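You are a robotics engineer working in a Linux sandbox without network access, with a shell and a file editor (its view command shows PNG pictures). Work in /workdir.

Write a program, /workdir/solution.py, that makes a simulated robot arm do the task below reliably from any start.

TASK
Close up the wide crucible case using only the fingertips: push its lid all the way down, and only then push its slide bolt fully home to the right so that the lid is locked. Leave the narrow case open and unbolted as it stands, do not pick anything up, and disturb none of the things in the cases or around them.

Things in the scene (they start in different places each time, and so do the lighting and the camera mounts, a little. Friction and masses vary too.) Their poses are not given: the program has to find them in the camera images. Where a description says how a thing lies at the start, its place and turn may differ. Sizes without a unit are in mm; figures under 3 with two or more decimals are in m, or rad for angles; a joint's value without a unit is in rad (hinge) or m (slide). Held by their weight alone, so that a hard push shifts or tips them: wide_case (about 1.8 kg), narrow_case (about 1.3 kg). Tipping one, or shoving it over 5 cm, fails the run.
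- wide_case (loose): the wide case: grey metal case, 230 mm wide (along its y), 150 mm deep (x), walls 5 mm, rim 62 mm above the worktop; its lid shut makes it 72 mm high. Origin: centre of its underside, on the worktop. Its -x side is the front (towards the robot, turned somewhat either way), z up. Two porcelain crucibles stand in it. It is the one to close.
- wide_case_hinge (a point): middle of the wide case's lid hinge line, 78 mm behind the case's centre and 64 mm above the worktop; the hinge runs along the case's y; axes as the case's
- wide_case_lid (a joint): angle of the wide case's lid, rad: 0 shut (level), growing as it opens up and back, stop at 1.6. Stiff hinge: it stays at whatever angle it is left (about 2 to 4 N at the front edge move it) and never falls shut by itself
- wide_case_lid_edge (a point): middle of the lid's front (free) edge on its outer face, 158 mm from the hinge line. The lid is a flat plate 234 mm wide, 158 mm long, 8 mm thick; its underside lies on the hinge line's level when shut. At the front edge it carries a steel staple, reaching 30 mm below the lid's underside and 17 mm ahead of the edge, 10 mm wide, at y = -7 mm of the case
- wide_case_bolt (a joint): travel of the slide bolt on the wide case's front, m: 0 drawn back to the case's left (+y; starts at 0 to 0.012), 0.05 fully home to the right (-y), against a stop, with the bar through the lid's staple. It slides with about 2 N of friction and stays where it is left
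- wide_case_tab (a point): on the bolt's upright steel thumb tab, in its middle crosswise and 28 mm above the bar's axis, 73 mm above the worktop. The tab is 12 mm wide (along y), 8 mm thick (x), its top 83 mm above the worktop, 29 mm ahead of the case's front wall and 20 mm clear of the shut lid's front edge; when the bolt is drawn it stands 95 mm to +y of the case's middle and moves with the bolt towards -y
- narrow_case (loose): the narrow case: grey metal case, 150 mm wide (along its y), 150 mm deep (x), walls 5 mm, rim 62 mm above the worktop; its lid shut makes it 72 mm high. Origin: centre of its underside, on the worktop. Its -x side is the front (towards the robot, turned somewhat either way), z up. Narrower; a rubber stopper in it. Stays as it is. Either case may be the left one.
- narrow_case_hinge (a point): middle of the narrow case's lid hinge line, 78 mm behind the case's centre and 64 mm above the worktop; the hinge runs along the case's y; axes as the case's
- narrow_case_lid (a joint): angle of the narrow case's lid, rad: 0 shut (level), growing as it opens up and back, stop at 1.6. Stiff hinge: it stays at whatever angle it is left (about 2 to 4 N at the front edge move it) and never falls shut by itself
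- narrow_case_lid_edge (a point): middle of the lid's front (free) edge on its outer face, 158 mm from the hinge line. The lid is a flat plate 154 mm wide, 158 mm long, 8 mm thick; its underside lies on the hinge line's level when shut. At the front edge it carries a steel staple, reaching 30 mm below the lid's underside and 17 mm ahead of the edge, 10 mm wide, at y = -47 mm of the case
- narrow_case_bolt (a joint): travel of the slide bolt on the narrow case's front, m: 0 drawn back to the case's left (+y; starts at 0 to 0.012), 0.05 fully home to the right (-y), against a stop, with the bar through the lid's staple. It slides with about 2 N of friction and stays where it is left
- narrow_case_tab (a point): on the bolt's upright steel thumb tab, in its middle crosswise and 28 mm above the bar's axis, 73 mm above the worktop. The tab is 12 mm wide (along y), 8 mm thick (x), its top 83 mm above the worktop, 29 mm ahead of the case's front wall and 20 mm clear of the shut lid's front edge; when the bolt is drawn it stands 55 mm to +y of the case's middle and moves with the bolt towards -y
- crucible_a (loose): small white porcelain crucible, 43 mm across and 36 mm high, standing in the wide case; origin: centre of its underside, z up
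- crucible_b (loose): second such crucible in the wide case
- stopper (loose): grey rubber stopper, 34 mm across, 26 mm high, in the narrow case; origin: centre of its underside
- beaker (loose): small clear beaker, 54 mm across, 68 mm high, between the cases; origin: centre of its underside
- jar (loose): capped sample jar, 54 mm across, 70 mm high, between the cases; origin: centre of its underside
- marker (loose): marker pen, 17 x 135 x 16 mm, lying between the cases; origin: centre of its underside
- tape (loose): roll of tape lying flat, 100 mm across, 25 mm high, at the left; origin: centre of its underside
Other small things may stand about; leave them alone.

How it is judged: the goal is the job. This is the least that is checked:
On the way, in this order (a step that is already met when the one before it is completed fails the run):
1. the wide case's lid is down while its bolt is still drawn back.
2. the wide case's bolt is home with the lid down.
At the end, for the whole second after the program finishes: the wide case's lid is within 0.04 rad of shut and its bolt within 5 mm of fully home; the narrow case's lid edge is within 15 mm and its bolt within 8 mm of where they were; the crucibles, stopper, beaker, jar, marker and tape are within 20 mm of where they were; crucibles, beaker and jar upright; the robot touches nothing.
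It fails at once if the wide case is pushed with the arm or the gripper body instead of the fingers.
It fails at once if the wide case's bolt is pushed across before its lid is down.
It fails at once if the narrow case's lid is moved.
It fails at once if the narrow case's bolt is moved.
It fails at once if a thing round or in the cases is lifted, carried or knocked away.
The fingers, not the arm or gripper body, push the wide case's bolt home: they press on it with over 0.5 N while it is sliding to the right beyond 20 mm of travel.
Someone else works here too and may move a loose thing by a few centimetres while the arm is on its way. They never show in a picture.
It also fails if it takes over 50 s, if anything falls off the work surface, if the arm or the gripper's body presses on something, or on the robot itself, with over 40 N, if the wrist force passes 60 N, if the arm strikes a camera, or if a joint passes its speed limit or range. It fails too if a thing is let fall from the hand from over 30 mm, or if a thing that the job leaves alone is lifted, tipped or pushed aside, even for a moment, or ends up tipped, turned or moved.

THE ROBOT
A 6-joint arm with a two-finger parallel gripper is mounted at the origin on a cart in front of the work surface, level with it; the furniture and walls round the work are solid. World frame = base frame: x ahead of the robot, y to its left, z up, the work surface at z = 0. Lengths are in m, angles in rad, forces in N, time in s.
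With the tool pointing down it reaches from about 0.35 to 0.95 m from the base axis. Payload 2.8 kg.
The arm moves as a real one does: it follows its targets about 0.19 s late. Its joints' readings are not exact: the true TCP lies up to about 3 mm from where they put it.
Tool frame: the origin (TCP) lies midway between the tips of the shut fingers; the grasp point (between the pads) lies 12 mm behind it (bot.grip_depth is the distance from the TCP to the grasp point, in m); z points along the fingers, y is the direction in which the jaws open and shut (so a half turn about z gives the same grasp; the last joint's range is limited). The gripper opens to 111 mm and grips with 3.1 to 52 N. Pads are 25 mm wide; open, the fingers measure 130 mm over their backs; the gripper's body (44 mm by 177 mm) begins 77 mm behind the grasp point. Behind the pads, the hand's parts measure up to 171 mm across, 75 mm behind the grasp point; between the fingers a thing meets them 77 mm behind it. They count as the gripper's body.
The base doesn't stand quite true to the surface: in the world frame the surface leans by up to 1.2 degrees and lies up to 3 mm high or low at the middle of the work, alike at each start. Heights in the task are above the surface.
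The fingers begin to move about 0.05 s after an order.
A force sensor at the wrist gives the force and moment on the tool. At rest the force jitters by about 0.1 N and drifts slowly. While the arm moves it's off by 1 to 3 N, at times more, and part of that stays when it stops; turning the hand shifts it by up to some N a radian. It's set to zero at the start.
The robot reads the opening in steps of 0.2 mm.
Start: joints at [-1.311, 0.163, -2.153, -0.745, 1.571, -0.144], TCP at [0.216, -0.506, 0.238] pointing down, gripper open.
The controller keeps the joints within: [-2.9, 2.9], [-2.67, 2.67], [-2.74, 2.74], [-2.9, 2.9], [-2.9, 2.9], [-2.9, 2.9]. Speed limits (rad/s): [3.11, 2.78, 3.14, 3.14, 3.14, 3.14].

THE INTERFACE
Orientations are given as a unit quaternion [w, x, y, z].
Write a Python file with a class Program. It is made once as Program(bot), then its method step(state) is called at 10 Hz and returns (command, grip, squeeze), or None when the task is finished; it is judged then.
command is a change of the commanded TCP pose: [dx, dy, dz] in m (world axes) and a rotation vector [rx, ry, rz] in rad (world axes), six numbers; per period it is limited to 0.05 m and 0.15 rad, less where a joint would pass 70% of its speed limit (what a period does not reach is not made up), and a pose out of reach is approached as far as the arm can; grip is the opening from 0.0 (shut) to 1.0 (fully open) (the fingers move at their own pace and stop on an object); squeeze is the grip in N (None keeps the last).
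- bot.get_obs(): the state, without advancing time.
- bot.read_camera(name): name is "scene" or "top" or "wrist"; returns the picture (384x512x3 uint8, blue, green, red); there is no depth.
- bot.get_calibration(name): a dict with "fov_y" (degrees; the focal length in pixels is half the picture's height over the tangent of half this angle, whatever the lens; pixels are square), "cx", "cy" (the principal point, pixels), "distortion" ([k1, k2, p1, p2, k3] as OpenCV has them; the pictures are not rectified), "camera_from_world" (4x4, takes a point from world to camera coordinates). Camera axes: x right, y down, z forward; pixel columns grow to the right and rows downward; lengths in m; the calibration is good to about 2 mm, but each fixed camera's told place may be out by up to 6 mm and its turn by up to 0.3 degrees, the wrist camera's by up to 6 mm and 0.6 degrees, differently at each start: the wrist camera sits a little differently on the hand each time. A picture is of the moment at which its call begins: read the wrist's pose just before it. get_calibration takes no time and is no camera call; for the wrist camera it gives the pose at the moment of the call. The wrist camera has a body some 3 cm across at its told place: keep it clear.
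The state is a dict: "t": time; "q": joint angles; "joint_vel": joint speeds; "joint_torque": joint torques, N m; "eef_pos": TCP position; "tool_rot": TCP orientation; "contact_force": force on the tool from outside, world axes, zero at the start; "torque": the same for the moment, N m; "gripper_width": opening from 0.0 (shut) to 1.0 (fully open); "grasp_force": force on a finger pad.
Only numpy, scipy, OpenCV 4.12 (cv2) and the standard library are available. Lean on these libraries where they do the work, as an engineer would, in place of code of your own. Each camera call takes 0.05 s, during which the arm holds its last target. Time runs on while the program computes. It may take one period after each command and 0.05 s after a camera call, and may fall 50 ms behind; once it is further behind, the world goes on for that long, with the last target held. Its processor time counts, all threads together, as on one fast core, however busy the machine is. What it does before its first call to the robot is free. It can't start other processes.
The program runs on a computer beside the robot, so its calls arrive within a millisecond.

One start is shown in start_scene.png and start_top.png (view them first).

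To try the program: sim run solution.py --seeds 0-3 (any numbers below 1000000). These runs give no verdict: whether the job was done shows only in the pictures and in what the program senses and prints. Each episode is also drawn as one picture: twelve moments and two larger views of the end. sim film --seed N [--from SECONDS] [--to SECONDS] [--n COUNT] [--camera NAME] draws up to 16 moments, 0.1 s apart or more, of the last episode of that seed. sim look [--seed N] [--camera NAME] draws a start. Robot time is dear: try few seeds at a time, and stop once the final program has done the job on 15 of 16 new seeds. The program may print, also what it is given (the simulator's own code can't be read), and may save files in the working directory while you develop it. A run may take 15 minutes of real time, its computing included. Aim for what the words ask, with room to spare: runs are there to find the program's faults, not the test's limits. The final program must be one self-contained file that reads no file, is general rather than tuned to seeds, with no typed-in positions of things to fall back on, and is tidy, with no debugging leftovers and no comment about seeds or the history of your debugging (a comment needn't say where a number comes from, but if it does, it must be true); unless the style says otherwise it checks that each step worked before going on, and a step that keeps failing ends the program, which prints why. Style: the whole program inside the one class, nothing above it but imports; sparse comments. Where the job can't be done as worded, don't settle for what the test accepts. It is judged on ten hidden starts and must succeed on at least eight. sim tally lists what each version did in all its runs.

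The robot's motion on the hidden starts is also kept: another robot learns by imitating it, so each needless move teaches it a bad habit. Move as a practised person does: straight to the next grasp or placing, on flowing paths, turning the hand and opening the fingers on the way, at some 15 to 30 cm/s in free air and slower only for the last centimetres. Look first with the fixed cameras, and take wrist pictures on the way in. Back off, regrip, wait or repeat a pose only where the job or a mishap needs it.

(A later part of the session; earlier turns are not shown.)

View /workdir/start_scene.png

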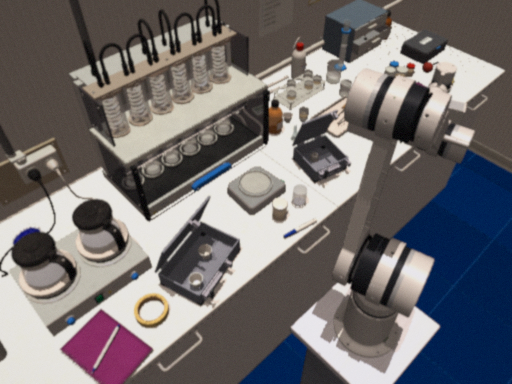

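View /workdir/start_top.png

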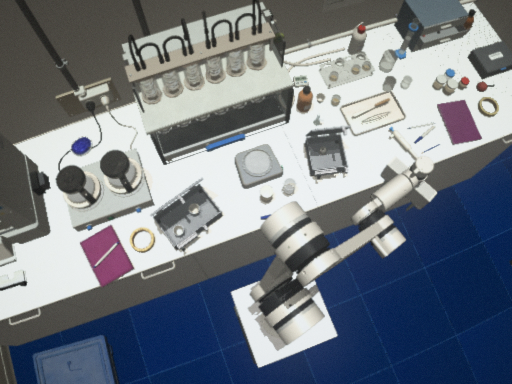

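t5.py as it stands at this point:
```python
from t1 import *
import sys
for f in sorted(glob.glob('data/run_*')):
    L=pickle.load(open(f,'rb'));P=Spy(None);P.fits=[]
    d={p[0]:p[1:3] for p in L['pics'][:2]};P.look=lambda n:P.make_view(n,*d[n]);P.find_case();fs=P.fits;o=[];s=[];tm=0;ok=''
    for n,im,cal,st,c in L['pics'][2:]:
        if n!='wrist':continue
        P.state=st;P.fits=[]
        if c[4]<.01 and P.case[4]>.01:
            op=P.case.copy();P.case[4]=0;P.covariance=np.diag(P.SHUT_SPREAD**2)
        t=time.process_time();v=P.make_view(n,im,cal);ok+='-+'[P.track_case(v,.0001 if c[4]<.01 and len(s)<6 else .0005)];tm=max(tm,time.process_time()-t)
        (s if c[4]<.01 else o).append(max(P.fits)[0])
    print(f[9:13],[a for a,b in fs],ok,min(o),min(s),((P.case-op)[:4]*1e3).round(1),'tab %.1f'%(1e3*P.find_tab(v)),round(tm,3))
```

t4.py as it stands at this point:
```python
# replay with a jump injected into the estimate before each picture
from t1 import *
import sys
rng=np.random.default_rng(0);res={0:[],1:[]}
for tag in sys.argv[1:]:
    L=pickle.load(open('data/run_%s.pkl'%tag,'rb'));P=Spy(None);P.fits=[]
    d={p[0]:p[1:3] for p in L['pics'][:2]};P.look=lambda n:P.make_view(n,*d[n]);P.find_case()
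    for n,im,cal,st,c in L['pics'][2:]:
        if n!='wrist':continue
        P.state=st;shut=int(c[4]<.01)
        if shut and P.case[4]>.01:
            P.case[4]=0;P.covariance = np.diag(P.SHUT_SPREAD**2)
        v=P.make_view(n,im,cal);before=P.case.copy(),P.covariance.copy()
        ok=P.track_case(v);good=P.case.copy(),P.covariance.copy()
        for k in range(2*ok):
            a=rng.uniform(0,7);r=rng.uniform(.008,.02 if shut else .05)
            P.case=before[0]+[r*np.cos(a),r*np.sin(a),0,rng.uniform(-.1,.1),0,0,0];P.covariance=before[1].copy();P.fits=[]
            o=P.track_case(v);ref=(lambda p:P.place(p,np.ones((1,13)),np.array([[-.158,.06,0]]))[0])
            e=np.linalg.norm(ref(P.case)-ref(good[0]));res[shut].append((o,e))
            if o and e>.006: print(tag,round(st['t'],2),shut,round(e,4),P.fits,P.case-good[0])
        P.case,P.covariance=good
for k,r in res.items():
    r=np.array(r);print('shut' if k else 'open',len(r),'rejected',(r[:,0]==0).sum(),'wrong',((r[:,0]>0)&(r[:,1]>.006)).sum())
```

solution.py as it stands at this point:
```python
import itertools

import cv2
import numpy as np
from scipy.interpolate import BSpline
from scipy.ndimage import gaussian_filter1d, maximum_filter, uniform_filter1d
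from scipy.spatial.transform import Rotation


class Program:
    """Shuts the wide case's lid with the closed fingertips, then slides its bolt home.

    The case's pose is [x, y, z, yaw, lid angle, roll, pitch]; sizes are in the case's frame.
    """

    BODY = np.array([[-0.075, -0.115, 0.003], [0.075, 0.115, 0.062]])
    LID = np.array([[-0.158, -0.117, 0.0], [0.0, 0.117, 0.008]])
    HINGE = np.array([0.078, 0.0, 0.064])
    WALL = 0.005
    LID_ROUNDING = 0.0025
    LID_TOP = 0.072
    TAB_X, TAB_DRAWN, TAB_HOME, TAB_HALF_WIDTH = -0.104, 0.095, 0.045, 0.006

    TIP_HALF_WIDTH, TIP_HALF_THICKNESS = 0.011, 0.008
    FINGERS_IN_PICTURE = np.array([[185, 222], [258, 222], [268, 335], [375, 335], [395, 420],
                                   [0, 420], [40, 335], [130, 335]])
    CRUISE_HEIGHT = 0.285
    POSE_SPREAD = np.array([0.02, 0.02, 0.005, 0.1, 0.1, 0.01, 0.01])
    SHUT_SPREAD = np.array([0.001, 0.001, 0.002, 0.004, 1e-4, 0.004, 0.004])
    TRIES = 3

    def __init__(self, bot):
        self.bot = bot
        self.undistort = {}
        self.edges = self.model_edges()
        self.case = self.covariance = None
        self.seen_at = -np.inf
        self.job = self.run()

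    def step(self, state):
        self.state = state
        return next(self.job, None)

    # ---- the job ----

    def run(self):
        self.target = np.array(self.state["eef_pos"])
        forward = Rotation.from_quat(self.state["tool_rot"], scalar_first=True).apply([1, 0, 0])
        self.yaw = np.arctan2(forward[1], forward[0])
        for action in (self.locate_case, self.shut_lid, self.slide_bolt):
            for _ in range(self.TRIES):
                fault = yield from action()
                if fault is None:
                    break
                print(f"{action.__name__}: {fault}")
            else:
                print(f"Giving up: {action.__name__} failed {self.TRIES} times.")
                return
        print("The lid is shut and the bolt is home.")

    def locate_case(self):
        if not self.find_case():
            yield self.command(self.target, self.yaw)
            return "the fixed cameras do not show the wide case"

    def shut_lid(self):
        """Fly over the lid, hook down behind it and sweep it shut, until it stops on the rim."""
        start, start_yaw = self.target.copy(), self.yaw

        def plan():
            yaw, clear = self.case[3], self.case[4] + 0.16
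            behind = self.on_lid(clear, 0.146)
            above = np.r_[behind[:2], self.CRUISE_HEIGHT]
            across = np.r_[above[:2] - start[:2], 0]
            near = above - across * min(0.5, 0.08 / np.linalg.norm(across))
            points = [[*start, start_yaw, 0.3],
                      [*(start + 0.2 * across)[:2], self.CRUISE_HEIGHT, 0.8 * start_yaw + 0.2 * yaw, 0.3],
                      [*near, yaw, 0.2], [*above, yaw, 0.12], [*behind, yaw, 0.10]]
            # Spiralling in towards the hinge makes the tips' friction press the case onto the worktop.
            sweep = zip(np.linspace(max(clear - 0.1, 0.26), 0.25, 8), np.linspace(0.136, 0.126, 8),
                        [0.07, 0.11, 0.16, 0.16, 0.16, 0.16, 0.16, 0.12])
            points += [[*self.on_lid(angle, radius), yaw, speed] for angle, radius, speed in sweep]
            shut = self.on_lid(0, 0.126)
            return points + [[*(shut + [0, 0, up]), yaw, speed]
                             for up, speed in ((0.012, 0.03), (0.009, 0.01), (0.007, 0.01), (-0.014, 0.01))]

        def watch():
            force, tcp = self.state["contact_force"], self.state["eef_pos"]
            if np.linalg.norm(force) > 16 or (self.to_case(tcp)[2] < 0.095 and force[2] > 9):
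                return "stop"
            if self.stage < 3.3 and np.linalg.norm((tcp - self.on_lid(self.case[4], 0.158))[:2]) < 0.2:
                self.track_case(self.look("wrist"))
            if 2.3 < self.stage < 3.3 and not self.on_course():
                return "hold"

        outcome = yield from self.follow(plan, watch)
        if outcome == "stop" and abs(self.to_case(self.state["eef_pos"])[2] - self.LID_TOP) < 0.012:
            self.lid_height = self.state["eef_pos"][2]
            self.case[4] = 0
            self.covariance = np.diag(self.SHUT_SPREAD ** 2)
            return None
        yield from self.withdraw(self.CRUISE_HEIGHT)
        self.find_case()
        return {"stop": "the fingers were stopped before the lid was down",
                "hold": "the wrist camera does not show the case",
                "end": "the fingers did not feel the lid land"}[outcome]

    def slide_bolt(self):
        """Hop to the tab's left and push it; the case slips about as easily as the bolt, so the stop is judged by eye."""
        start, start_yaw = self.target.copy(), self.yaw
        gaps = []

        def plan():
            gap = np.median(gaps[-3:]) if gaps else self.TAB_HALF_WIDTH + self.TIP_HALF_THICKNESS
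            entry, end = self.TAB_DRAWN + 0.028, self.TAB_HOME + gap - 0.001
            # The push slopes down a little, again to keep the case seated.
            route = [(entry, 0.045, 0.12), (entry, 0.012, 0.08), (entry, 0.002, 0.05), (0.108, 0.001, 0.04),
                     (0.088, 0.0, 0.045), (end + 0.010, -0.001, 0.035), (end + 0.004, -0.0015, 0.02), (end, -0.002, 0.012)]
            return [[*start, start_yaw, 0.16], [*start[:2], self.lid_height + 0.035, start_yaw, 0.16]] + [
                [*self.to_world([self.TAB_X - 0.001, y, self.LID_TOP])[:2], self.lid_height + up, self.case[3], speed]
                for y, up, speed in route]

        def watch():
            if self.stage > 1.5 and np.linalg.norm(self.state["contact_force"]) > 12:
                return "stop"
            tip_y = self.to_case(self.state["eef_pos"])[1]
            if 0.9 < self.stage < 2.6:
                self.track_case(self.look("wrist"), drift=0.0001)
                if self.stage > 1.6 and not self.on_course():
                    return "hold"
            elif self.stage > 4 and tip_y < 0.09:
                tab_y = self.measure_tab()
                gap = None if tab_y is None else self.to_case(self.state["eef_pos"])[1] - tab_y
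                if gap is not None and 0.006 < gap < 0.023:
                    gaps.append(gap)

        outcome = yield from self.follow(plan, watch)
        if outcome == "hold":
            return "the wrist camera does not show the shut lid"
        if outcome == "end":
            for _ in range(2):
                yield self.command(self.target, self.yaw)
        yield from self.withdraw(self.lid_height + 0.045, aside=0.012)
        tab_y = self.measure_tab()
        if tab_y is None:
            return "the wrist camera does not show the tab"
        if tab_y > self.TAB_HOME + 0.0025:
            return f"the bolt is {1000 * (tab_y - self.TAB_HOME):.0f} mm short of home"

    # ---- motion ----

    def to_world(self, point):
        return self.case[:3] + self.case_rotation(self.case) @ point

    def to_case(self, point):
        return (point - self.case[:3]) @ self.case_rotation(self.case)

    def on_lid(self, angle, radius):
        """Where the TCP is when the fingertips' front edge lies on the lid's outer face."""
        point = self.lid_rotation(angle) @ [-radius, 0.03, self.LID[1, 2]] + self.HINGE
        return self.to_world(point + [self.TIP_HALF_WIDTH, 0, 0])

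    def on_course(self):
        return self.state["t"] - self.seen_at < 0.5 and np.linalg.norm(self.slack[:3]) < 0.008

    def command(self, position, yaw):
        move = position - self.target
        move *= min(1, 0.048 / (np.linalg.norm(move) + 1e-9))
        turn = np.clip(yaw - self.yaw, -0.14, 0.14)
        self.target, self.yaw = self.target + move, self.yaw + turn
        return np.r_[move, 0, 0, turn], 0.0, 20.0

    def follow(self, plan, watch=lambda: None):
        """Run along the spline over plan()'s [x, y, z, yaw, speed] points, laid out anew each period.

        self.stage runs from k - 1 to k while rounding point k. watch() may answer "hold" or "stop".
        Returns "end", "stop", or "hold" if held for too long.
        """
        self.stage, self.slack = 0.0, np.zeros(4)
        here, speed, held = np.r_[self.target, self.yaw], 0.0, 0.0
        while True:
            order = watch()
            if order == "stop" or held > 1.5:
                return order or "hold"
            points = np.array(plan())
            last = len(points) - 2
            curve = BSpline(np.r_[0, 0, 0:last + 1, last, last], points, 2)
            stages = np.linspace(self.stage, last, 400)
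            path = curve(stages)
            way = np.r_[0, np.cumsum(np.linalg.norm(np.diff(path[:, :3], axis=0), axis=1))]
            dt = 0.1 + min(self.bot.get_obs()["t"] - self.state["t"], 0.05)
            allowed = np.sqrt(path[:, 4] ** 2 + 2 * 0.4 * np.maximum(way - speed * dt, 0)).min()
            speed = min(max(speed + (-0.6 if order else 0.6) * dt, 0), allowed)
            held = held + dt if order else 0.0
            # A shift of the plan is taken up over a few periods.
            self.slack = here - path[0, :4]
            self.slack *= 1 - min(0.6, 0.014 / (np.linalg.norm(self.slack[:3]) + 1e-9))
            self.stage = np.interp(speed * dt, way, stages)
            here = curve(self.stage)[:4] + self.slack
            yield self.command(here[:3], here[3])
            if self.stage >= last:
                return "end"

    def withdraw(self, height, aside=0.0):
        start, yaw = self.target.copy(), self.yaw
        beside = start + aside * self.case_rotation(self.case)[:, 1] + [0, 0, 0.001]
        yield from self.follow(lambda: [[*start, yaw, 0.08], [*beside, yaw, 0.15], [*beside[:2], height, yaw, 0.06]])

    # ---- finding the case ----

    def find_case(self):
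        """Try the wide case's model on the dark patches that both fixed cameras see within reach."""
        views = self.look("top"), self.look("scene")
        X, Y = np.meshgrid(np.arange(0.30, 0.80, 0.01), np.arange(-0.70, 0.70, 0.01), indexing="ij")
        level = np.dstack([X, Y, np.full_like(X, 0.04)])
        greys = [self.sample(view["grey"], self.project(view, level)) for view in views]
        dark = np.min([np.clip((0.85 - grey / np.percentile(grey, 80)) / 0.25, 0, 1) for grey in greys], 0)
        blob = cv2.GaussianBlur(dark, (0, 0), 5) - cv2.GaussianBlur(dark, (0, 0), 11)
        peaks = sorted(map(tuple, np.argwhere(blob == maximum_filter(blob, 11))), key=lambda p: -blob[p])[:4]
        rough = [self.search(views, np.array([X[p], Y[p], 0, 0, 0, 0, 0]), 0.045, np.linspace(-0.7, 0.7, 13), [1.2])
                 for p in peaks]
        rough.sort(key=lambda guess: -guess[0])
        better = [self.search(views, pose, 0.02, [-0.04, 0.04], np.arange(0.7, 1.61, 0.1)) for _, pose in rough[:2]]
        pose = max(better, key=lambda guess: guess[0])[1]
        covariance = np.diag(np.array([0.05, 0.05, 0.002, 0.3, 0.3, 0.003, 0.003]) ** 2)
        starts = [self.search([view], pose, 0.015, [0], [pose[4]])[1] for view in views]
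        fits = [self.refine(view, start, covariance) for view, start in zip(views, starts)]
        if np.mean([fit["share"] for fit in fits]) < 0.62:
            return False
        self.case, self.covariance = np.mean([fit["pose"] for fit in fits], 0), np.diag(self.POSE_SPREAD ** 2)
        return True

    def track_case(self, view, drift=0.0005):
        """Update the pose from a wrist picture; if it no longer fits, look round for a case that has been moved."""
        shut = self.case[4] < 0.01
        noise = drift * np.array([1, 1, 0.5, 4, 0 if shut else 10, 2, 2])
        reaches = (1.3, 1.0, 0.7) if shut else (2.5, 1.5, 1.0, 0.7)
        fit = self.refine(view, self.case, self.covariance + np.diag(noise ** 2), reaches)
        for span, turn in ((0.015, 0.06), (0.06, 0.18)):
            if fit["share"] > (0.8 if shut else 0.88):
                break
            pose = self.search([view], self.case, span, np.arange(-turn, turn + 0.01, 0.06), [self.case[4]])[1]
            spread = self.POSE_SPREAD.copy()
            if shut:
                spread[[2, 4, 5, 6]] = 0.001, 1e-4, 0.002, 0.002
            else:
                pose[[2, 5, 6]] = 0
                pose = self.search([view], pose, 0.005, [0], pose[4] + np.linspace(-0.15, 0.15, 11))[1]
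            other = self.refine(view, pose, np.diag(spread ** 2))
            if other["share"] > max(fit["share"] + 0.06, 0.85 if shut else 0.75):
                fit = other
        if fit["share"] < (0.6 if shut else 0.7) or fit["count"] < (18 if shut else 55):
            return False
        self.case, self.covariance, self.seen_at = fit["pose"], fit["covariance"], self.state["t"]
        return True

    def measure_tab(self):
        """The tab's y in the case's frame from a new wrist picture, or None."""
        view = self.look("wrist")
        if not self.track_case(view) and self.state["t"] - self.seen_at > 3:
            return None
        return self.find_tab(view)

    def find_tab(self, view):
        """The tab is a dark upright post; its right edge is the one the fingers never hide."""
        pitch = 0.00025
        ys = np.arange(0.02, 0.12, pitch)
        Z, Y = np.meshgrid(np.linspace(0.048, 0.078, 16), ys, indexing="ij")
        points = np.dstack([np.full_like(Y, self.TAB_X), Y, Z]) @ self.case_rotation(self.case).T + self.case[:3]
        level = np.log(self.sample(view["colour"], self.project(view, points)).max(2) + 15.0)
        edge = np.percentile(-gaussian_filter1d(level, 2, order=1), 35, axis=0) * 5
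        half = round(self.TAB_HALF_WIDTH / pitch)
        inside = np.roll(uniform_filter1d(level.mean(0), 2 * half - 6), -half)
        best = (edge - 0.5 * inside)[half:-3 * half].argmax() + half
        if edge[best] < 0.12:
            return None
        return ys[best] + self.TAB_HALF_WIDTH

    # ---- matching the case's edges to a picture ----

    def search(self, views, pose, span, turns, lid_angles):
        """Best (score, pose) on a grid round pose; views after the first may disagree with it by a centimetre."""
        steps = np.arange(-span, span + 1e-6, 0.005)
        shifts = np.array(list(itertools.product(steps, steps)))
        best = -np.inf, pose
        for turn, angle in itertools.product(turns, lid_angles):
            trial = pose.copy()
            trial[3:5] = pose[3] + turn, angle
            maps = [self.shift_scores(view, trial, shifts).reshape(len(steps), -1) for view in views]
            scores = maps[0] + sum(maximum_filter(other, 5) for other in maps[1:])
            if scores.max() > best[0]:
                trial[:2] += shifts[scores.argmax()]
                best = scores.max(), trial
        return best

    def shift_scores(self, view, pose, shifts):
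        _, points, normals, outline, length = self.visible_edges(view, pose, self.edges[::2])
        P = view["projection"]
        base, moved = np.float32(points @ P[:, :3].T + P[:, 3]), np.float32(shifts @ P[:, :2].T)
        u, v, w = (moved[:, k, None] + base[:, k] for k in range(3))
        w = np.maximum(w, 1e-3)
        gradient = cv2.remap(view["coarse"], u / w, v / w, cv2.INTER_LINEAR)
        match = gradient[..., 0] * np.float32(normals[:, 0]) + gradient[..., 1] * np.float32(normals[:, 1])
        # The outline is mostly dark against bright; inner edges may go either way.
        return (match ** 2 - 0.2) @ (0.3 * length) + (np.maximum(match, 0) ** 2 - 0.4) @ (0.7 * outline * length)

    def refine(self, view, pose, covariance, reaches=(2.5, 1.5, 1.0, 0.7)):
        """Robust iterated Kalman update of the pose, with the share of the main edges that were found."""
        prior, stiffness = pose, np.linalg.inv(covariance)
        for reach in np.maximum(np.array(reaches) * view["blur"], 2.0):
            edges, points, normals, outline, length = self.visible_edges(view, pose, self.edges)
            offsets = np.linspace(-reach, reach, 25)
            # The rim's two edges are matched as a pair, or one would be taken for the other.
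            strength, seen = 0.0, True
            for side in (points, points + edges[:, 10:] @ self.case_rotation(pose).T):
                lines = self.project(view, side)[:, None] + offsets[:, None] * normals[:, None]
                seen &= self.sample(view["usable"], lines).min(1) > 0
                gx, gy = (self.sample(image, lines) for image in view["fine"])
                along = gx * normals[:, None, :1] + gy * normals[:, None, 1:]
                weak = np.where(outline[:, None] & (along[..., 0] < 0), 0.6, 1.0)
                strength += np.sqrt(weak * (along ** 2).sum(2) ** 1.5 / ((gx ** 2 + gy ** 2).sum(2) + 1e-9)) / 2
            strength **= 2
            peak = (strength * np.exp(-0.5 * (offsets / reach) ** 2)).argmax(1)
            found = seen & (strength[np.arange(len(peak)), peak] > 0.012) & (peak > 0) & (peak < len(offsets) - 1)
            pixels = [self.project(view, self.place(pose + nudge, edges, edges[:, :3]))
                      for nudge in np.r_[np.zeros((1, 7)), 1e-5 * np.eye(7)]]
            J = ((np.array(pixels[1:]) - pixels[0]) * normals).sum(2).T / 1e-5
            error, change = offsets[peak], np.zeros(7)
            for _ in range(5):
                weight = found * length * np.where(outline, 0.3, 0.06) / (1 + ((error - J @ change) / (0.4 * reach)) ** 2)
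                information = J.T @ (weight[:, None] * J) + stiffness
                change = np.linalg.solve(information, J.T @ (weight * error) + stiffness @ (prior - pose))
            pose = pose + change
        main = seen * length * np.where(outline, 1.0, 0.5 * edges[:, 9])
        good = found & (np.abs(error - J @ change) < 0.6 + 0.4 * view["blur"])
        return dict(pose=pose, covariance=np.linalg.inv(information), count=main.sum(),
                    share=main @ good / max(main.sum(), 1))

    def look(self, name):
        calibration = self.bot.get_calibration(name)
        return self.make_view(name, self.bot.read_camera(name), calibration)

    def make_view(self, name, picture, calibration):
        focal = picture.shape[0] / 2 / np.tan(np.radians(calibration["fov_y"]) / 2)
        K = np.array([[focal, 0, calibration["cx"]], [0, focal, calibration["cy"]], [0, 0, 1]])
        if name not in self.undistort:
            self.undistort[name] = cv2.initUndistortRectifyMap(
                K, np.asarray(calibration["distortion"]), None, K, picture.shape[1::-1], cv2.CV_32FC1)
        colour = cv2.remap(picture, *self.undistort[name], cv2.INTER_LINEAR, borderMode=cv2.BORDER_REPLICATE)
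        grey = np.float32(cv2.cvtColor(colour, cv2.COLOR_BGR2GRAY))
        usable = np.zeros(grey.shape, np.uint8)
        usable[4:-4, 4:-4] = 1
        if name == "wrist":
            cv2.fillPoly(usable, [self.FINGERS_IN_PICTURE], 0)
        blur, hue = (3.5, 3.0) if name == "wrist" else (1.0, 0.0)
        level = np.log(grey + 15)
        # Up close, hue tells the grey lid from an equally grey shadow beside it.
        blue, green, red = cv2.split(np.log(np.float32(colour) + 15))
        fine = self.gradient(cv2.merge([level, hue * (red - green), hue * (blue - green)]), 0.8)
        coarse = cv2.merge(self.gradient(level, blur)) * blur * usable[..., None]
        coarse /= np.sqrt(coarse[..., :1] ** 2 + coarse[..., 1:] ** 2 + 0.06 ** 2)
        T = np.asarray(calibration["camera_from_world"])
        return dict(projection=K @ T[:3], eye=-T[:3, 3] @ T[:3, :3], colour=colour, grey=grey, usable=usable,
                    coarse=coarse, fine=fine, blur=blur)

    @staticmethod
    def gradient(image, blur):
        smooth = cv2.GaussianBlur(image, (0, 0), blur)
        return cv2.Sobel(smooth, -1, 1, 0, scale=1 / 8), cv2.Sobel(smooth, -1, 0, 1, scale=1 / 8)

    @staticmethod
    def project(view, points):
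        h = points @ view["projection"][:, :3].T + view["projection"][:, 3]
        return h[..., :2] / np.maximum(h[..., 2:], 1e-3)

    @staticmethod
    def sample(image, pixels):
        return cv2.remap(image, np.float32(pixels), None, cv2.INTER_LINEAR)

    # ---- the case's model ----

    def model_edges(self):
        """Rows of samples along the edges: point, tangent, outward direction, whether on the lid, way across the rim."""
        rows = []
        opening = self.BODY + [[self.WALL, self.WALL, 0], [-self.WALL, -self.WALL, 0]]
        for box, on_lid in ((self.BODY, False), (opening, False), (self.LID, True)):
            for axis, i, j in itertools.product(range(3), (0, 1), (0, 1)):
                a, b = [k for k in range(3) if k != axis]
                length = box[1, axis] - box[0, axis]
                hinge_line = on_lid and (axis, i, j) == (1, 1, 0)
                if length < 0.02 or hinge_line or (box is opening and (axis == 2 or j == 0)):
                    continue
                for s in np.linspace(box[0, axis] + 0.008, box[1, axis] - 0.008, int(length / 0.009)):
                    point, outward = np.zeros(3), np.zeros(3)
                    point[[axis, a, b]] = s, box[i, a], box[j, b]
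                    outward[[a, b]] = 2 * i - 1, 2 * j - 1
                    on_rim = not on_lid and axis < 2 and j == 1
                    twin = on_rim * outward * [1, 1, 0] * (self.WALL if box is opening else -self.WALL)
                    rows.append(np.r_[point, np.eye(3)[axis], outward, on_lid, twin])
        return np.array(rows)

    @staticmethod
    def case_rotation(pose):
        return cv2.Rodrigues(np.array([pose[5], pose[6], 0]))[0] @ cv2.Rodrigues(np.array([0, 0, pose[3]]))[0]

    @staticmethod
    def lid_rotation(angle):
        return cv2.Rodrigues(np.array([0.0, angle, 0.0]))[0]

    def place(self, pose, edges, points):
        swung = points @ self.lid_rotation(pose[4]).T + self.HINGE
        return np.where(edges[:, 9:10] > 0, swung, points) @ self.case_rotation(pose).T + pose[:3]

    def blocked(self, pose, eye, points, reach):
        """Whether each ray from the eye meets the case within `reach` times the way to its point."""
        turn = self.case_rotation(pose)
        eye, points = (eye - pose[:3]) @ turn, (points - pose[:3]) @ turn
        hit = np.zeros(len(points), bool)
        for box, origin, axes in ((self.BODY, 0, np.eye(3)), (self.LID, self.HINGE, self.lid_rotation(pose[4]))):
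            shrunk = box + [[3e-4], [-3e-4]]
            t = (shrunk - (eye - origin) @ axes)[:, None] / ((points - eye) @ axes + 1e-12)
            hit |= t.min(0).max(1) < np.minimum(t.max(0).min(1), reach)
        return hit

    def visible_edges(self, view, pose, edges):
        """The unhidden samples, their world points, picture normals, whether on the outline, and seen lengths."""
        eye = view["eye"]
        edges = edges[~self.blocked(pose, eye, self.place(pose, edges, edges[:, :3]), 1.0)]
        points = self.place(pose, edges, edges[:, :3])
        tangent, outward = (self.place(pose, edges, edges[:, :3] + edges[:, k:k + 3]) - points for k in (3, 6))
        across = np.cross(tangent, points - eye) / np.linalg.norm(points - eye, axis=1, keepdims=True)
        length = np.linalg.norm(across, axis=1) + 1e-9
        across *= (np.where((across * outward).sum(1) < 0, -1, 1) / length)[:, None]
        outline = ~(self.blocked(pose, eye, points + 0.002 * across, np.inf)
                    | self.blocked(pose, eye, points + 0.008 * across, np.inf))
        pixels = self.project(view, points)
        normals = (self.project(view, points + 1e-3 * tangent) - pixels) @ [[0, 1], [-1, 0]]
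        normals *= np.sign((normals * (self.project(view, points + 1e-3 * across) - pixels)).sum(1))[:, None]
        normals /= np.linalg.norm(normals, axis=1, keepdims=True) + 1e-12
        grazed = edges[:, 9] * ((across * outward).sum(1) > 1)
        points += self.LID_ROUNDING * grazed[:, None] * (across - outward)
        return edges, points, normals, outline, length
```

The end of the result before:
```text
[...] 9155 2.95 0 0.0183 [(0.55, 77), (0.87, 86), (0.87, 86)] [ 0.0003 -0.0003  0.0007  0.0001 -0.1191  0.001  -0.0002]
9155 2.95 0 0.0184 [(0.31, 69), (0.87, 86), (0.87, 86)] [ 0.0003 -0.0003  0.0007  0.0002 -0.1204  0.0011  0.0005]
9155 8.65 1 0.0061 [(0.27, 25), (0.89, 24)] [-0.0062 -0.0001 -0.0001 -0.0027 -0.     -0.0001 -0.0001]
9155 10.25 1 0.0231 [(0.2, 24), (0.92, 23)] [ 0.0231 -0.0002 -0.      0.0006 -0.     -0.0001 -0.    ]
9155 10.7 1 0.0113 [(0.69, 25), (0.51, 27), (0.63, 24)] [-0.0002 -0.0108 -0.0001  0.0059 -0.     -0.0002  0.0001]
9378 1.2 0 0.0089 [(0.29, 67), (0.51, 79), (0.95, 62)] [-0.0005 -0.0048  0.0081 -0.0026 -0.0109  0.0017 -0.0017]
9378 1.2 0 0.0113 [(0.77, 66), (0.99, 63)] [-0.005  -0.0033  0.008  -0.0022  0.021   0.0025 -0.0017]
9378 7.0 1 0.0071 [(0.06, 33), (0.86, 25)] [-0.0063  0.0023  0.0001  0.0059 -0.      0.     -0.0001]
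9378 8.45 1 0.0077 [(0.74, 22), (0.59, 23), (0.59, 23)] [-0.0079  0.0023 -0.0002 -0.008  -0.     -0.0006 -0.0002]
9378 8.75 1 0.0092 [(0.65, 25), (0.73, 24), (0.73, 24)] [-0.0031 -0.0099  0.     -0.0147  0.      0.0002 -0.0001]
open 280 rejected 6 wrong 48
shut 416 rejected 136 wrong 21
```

```bash
cd /workdir; python3 - <<'E'
s=open('solution.py').read()
def rep(a,b):
    global s
    assert a in s,a
    s=s.replace(a,b)
rep('''                    on_rim = not on_lid and axis < 2 and j == 1
                    twin = on_rim * outward * [1, 1, 0] * (self.WALL if box is opening else -self.WALL)
''','''                    if on_lid:
                        twin = ((axis, i) == (1, 0)) * outward * [0, 0, -box[1, 2]]
                    else:
                        twin = (axis < 2 and j == 1) * outward * [1, 1, 0] * (self.WALL if box is opening else -self.WALL)
''')
rep("whether on the lid, way across the rim.","whether on the lid, step to its twin.")
rep('''            # The rim's two edges are matched as a pair, or one would be taken for the other.
            strength, seen = 0.0, True
            for side in (points, points + edges[:, 10:] @ self.case_rotation(pose).T):
''','''            # The two edges of the rim, and of the lid's end, are matched as twins, lest one be taken for the other.
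            own, twins = (self.place(pose, edges, edges[:, :3] + k * edges[:, 10:]) for k in (0, 1))
            twins = points + (twins - own) * ~self.blocked(pose, view["eye"], twins, 1.0)[:, None]
            strength, seen = 0.0, True
            for side in (points, twins):
''')
rep('''        self.find_case()
        return {''','''        yield from self.settle()
        self.case = self.search([self.look("wrist")], self.case, 0.03, [0], np.arange(0.05, 1.61, 0.03))[1]
        self.covariance = np.diag(self.POSE_SPREAD ** 2)
        return {''')
rep('''            for _ in range(2):
                yield self.command(self.target, self.yaw)
''','''            yield from self.settle()
''')
rep('''    def withdraw(''','''    def settle(self):
        for _ in range(2):
            yield self.command(self.target, self.yaw)

    def withdraw(''')
rep('''            yield self.command(self.target, self.yaw)
            return "the fixed''','''            yield from self.settle()
            return "the fixed''')
rep("0.08 / np.linalg.norm(across))","0.08 / (np.linalg.norm(across) + 1e-9))")
rep("for fit in fits]) < 0.62","for fit in fits]) < 0.66")
rep('if fit["share"] > (0.8 if shut else 0.88):','if fit["share"] > 0.86:')
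rep("0.85 if shut else 0.75","0.9 if shut else 0.78")
rep('if fit["share"] < (0.6 if shut else 0.7) or','if fit["share"] < 0.7 or')
rep("pose[4] + np.linspace(-0.15, 0.15, 11))[1]","pose[4] + np.linspace(-0.12, 0.12, 11))[1]")
open('solution.py','w').write(s)
E
export OMP_NUM_THREADS=1; python3 t5.py; python3 t4.py $(ls data | grep run_ | cut -c5-8) | tail -45
```

```text
1124 [0.88, 0.94] ++++++++++++++++++++++++ 0.86 0.96 [-0.6 -0.7  1.5  2. ] tab 44.3 0.134
2340 [0.96, 0.89] -+++++++++++++++++++++++ 0.89 0.94 [-1.1 -0.2  1.6  5.5] tab 44.0 0.075
2808 [0.92, 0.91] ++++++++++++++++++++ 0.95 0.96 [ 3.1 -3.5  0.2 56.8] tab 44.8 0.03
3576 [0.91, 0.95] +++++++++++++++++++++++ 0.93 0.97 [-0.4  1.6  2.   0.4] tab 44.3 0.081
3814 [0.88, 0.75] -++++++++++++++++++++++ 0.94 0.93 [ 0.  -1.  -0.6  4.9] tab 44.5 0.072
4007 [0.77, 0.93] +++++++++++++++++++++++ 0.9 0.97 [ 0.3 -1.1  0.5  0.1] tab 44.3 0.069
4725 [0.93, 0.93] +++++++++++++++++++++++ 0.95 0.97 [ 0.3  0.7  3.  -0.1] tab 44.0 0.034
5028 [0.97, 0.93] ++++++++++++++++++++++++ 0.88 0.93 [ 0.4 -0.5  1.9 -2.1] tab 44.3 0.065
5091 [0.96, 0.89] ++++++++++++++++++++++++ 0.87 0.96 [ 1.  -0.7  3.   1.5] tab 43.5 0.041
6231 [0.86, 0.91] ++++++++++++++++++++++++ 0.87 0.94 [ 0.4 -1.1  0.1  3. ] tab 44.0 0.069
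6349 [0.92, 0.98] +++++++++++++++++++++++ 0.89 0.97 [-0.1  0.2  0.2 -0.9] tab 44.3 0.064
7199 [0.91, 0.72] ++++++++++++++++++++++++ 0.97 0.96 [-0.2 -0.2  0.9  1.3] tab 44.3 0.055
7617 [0.92, 0.91] +++++++++++++++++++++++++ 0.95 0.96 [ 1.6 -1.3  1.9 -1.7] tab 44.3 0.033
9155 [0.9, 0.86] +++++++++++++++++++++++ 0.86 0.96 [-1.2 -0.7  2.1  1. ] tab 44.5 0.05
9378 [0.95, 0.7] -+++++++++++++++++++++++ 0.92 0.89 [1.9 0.6 0.7 1.1] tab 44.5 0.052
5091 3.02 0 0.0081 [(0.3, 75), (0.97, 97)] [ 0.0002 -0.0001  0.0002  0.0019 -0.0548  0.0006  0.0023]
5091 3.02 0 0.008 [(0.44, 75), (0.97, 97)] [ 0.0002 -0.0001  0.0002  0.0019 -0.0543  0.0007  0.002 ]
5091 3.17 0 0.008 [(0.19, 86), (0.98, 76)] [ 0.0004 -0.0004  0.0003  0.0016 -0.052  -0.0038 -0.0005]
5091 3.17 0 0.008 [(0.28, 83), (0.98, 76)] [ 0.0003 -0.0004  0.0004  0.0013 -0.0523 -0.0038 -0.0003]
5091 3.32 0 0.0066 [(0.26, 78), (0.96, 78)] [ 0.001  -0.0006  0.0014  0.0006 -0.0404 -0.0038 -0.0077]
5091 3.32 0 0.0064 [(0.14, 91), (0.84, 78), (0.99, 79)] [ 0.001  -0.0007  0.0015  0.0008 -0.0392 -0.0043 -0.0078]
6231 1.05 0 0.0177 [(0.78, 75), (0.97, 74)] [-0.0017 -0.0026  0.0055  0.0292 -0.0922  0.0014 -0.0037]
6231 1.05 0 0.0177 [(0.19, 34), (0.63, 39), (0.97, 74)] [-0.0017 -0.0026  0.0055  0.0294 -0.0926  0.0015 -0.0034]
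6349 2.84 0 0.031 [(0.71, 57), (0.76, 60), (0.74, 58)] [ 0.0138  0.0211  0.005   0.0419  0.0639 -0.0052  0.0051]
6349 2.99 0 0.0074 [(0.18, 84), (0.58, 70), (0.95, 67)] [-0.0002 -0.     -0.0004 -0.0034  0.0456  0.0014  0.0001]
6349 3.14 0 0.0073 [(0.24, 74), (0.97, 67)] [-0.     -0.0006  0.0005  0.0024  0.0449 -0.0021  0.0009]
6349 3.14 0 0.0066 [(0.53, 72), (0.89, 67)] [ 0.0003 -0.0007  0.0009  0.0028 -0.0468 -0.0017  0.0019]
6349 3.29 0 0.0069 [(0.2, 87), (0.36, 96), (0.98, 72)] [-0.0001 -0.0002  0.0001  0.0031  0.0428 -0.0024  0.0027]
6349 3.29 0 0.0069 [(0.19, 75), (0.98, 72)] [ 0.     -0.0001  0.0001  0.0032  0.0431 -0.0025  0.0027]
6349 3.44 0 0.0064 [(0.37, 74), (1.0, 105)] [-0.0003  0.0003 -0.0006  0.0006  0.0377  0.0004  0.0053]
6349 3.44 0 0.0065 [(0.32, 84), (1.0, 105)] [-0.0003  0.0003 -0.0006  0.0006  0.0369  0.0006  0.0059]
6349 3.59 0 0.0065 [(0.15, 95), (0.45, 110), (1.0, 110)] [-0.0004  0.0003 -0.0008 -0.0001  0.0351  0.0003  0.008 ]
6349 3.59 0 0.0065 [(0.41, 84), (1.0, 110)] [-0.0004  0.0003 -0.0007 -0.      0.0348  0.0006  0.0081]
6349 3.74 0 0.0064 [(0.06, 97), (0.5, 86), (1.0, 110)] [-0.0004  0.0002 -0.0007 -0.0004  0.0321  0.0018  0.009 ]
6349 3.74 0 0.0064 [(0.12, 79), (0.55, 110), (1.0, 110)] [-0.0004  0.0002 -0.0007 -0.0004  0.0321  0.002   0.0089]
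7199 0.97 0 0.0201 [(0.66, 70), (0.79, 57), (1.0, 73)] [-0.0005 -0.0033  0.0063 -0.0004 -0.138   0.0021  0.0003]
7199 0.97 0 0.0131 [(0.67, 69), (1.0, 71)] [-0.0005 -0.0033  0.0062 -0.0004 -0.0881  0.0021  0.0003]
7199 1.12 0 0.0072 [(0.2, 39), (0.31, 65), (1.0, 60)] [ 0.0001 -0.0035  0.0075  0.004  -0.0229  0.0016  0.0062]
7617 8.53 1 0.0068 [(0.19, 25), (0.93, 26)] [ 0.0003  0.0068 -0.0001  0.0007 -0.     -0.0001 -0.0002]
7617 8.53 1 0.0067 [(0.16, 24), (0.93, 26)] [ 0.0003  0.0068 -0.0001  0.0011 -0.     -0.0001 -0.0002]
9155 2.95 0 0.008 [(0.61, 76), (0.99, 81)] [ 0.0001 -0.0001  0.0003  0.0004 -0.0513 -0.0006 -0.0004]
9155 2.95 0 0.008 [(0.45, 68), (0.99, 83)] [ 0.0001 -0.      0.0003  0.0002 -0.052  -0.0003 -0.    ]
9155 3.1 0 0.008 [(0.04, 77), (0.72, 107), (1.0, 101)] [ 0.0001 -0.0004  0.0008  0.0004 -0.0534 -0.0007  0.0009]
9155 3.1 0 0.0079 [(0.08, 74), (0.36, 91), (1.0, 101)] [ 0.0001 -0.0004  0.0007  0.0002 -0.0534 -0.0007  0.001 ]
9155 3.25 0 0.0079 [(0.53, 83), (1.0, 83)] [ 0.0002 -0.0004  0.0007 -0.0007 -0.0534 -0.0047  0.001 ]
9155 3.25 0 0.0079 [(0.19, 78), (0.37, 80), (1.0, 83)] [ 0.0002 -0.0005  0.0006 -0.0006 -0.0539 -0.0048  0.0014]
9155 3.4 0 0.0075 [(0.26, 84), (1.0, 88)] [ 0.0005 -0.0005  0.0012 -0.0002 -0.0516 -0.0039 -0.0004]
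9155 3.4 0 0.0075 [(0.32, 85), (1.0, 88)] [ 0.0005 -0.0005  0.0012 -0.     -0.0513 -0.0037 -0.0005]
9155 3.55 0 0.0073 [(0.44, 100), (0.98, 91)] [ 0.0012 -0.0007  0.0021  0.0032 -0.057  -0.0059  0.0021]
9155 3.55 0 0.0073 [(0.23, 102), (0.54, 117), (0.98, 91)] [ 0.0012 -0.0008  0.0021  0.0034 -0.0567 -0.0059  0.0018]
9155 3.7 0 0.0071 [(0.16, 94), (0.78, 91), (0.9, 90)] [ 0.002  -0.0008  0.0024  0.0051 -0.0613 -0.0071  0.0029]
9155 3.7 0 0.0071 [(0.2, 98), (0.9, 90)] [ 0.002  -0.0008  0.0024  0.0051 -0.0614 -0.0071  0.003 ]
9155 3.85 0 0.0062 [(0.2, 94), (1.0, 86)] [ 0.0011 -0.0002  0.0015  0.0004 -0.0354 -0.0038 -0.0088]
9155 3.85 0 0.0064 [(0.36, 90), (1.0, 86)] [ 0.0015 -0.0002  0.0017  0.0017 -0.0412 -0.0044 -0.0066]
9155 10.25 1 0.023 [(0.17, 23), (0.92, 23)] [ 0.023  -0.0003 -0.     -0.0004 -0.      0.      0.0001]
9378 1.2 0 0.0113 [(0.31, 67), (0.5, 75), (1.0, 62)] [-0.005  -0.0033  0.0081 -0.0019  0.021   0.0022 -0.0011]
9378 1.2 0 0.0089 [(0.79, 65), (0.96, 61)] [-0.0005 -0.0049  0.0082 -0.0029 -0.0109  0.0013 -0.0016]
9378 8.45 1 0.0078 [(0.74, 22), (0.59, 23), (0.59, 23)] [-0.0078  0.0023 -0.0002 -0.0078 -0.     -0.0007 -0.0002]
open 280 rejected 2 wrong 77
shut 416 rejected 159 wrong 6
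```

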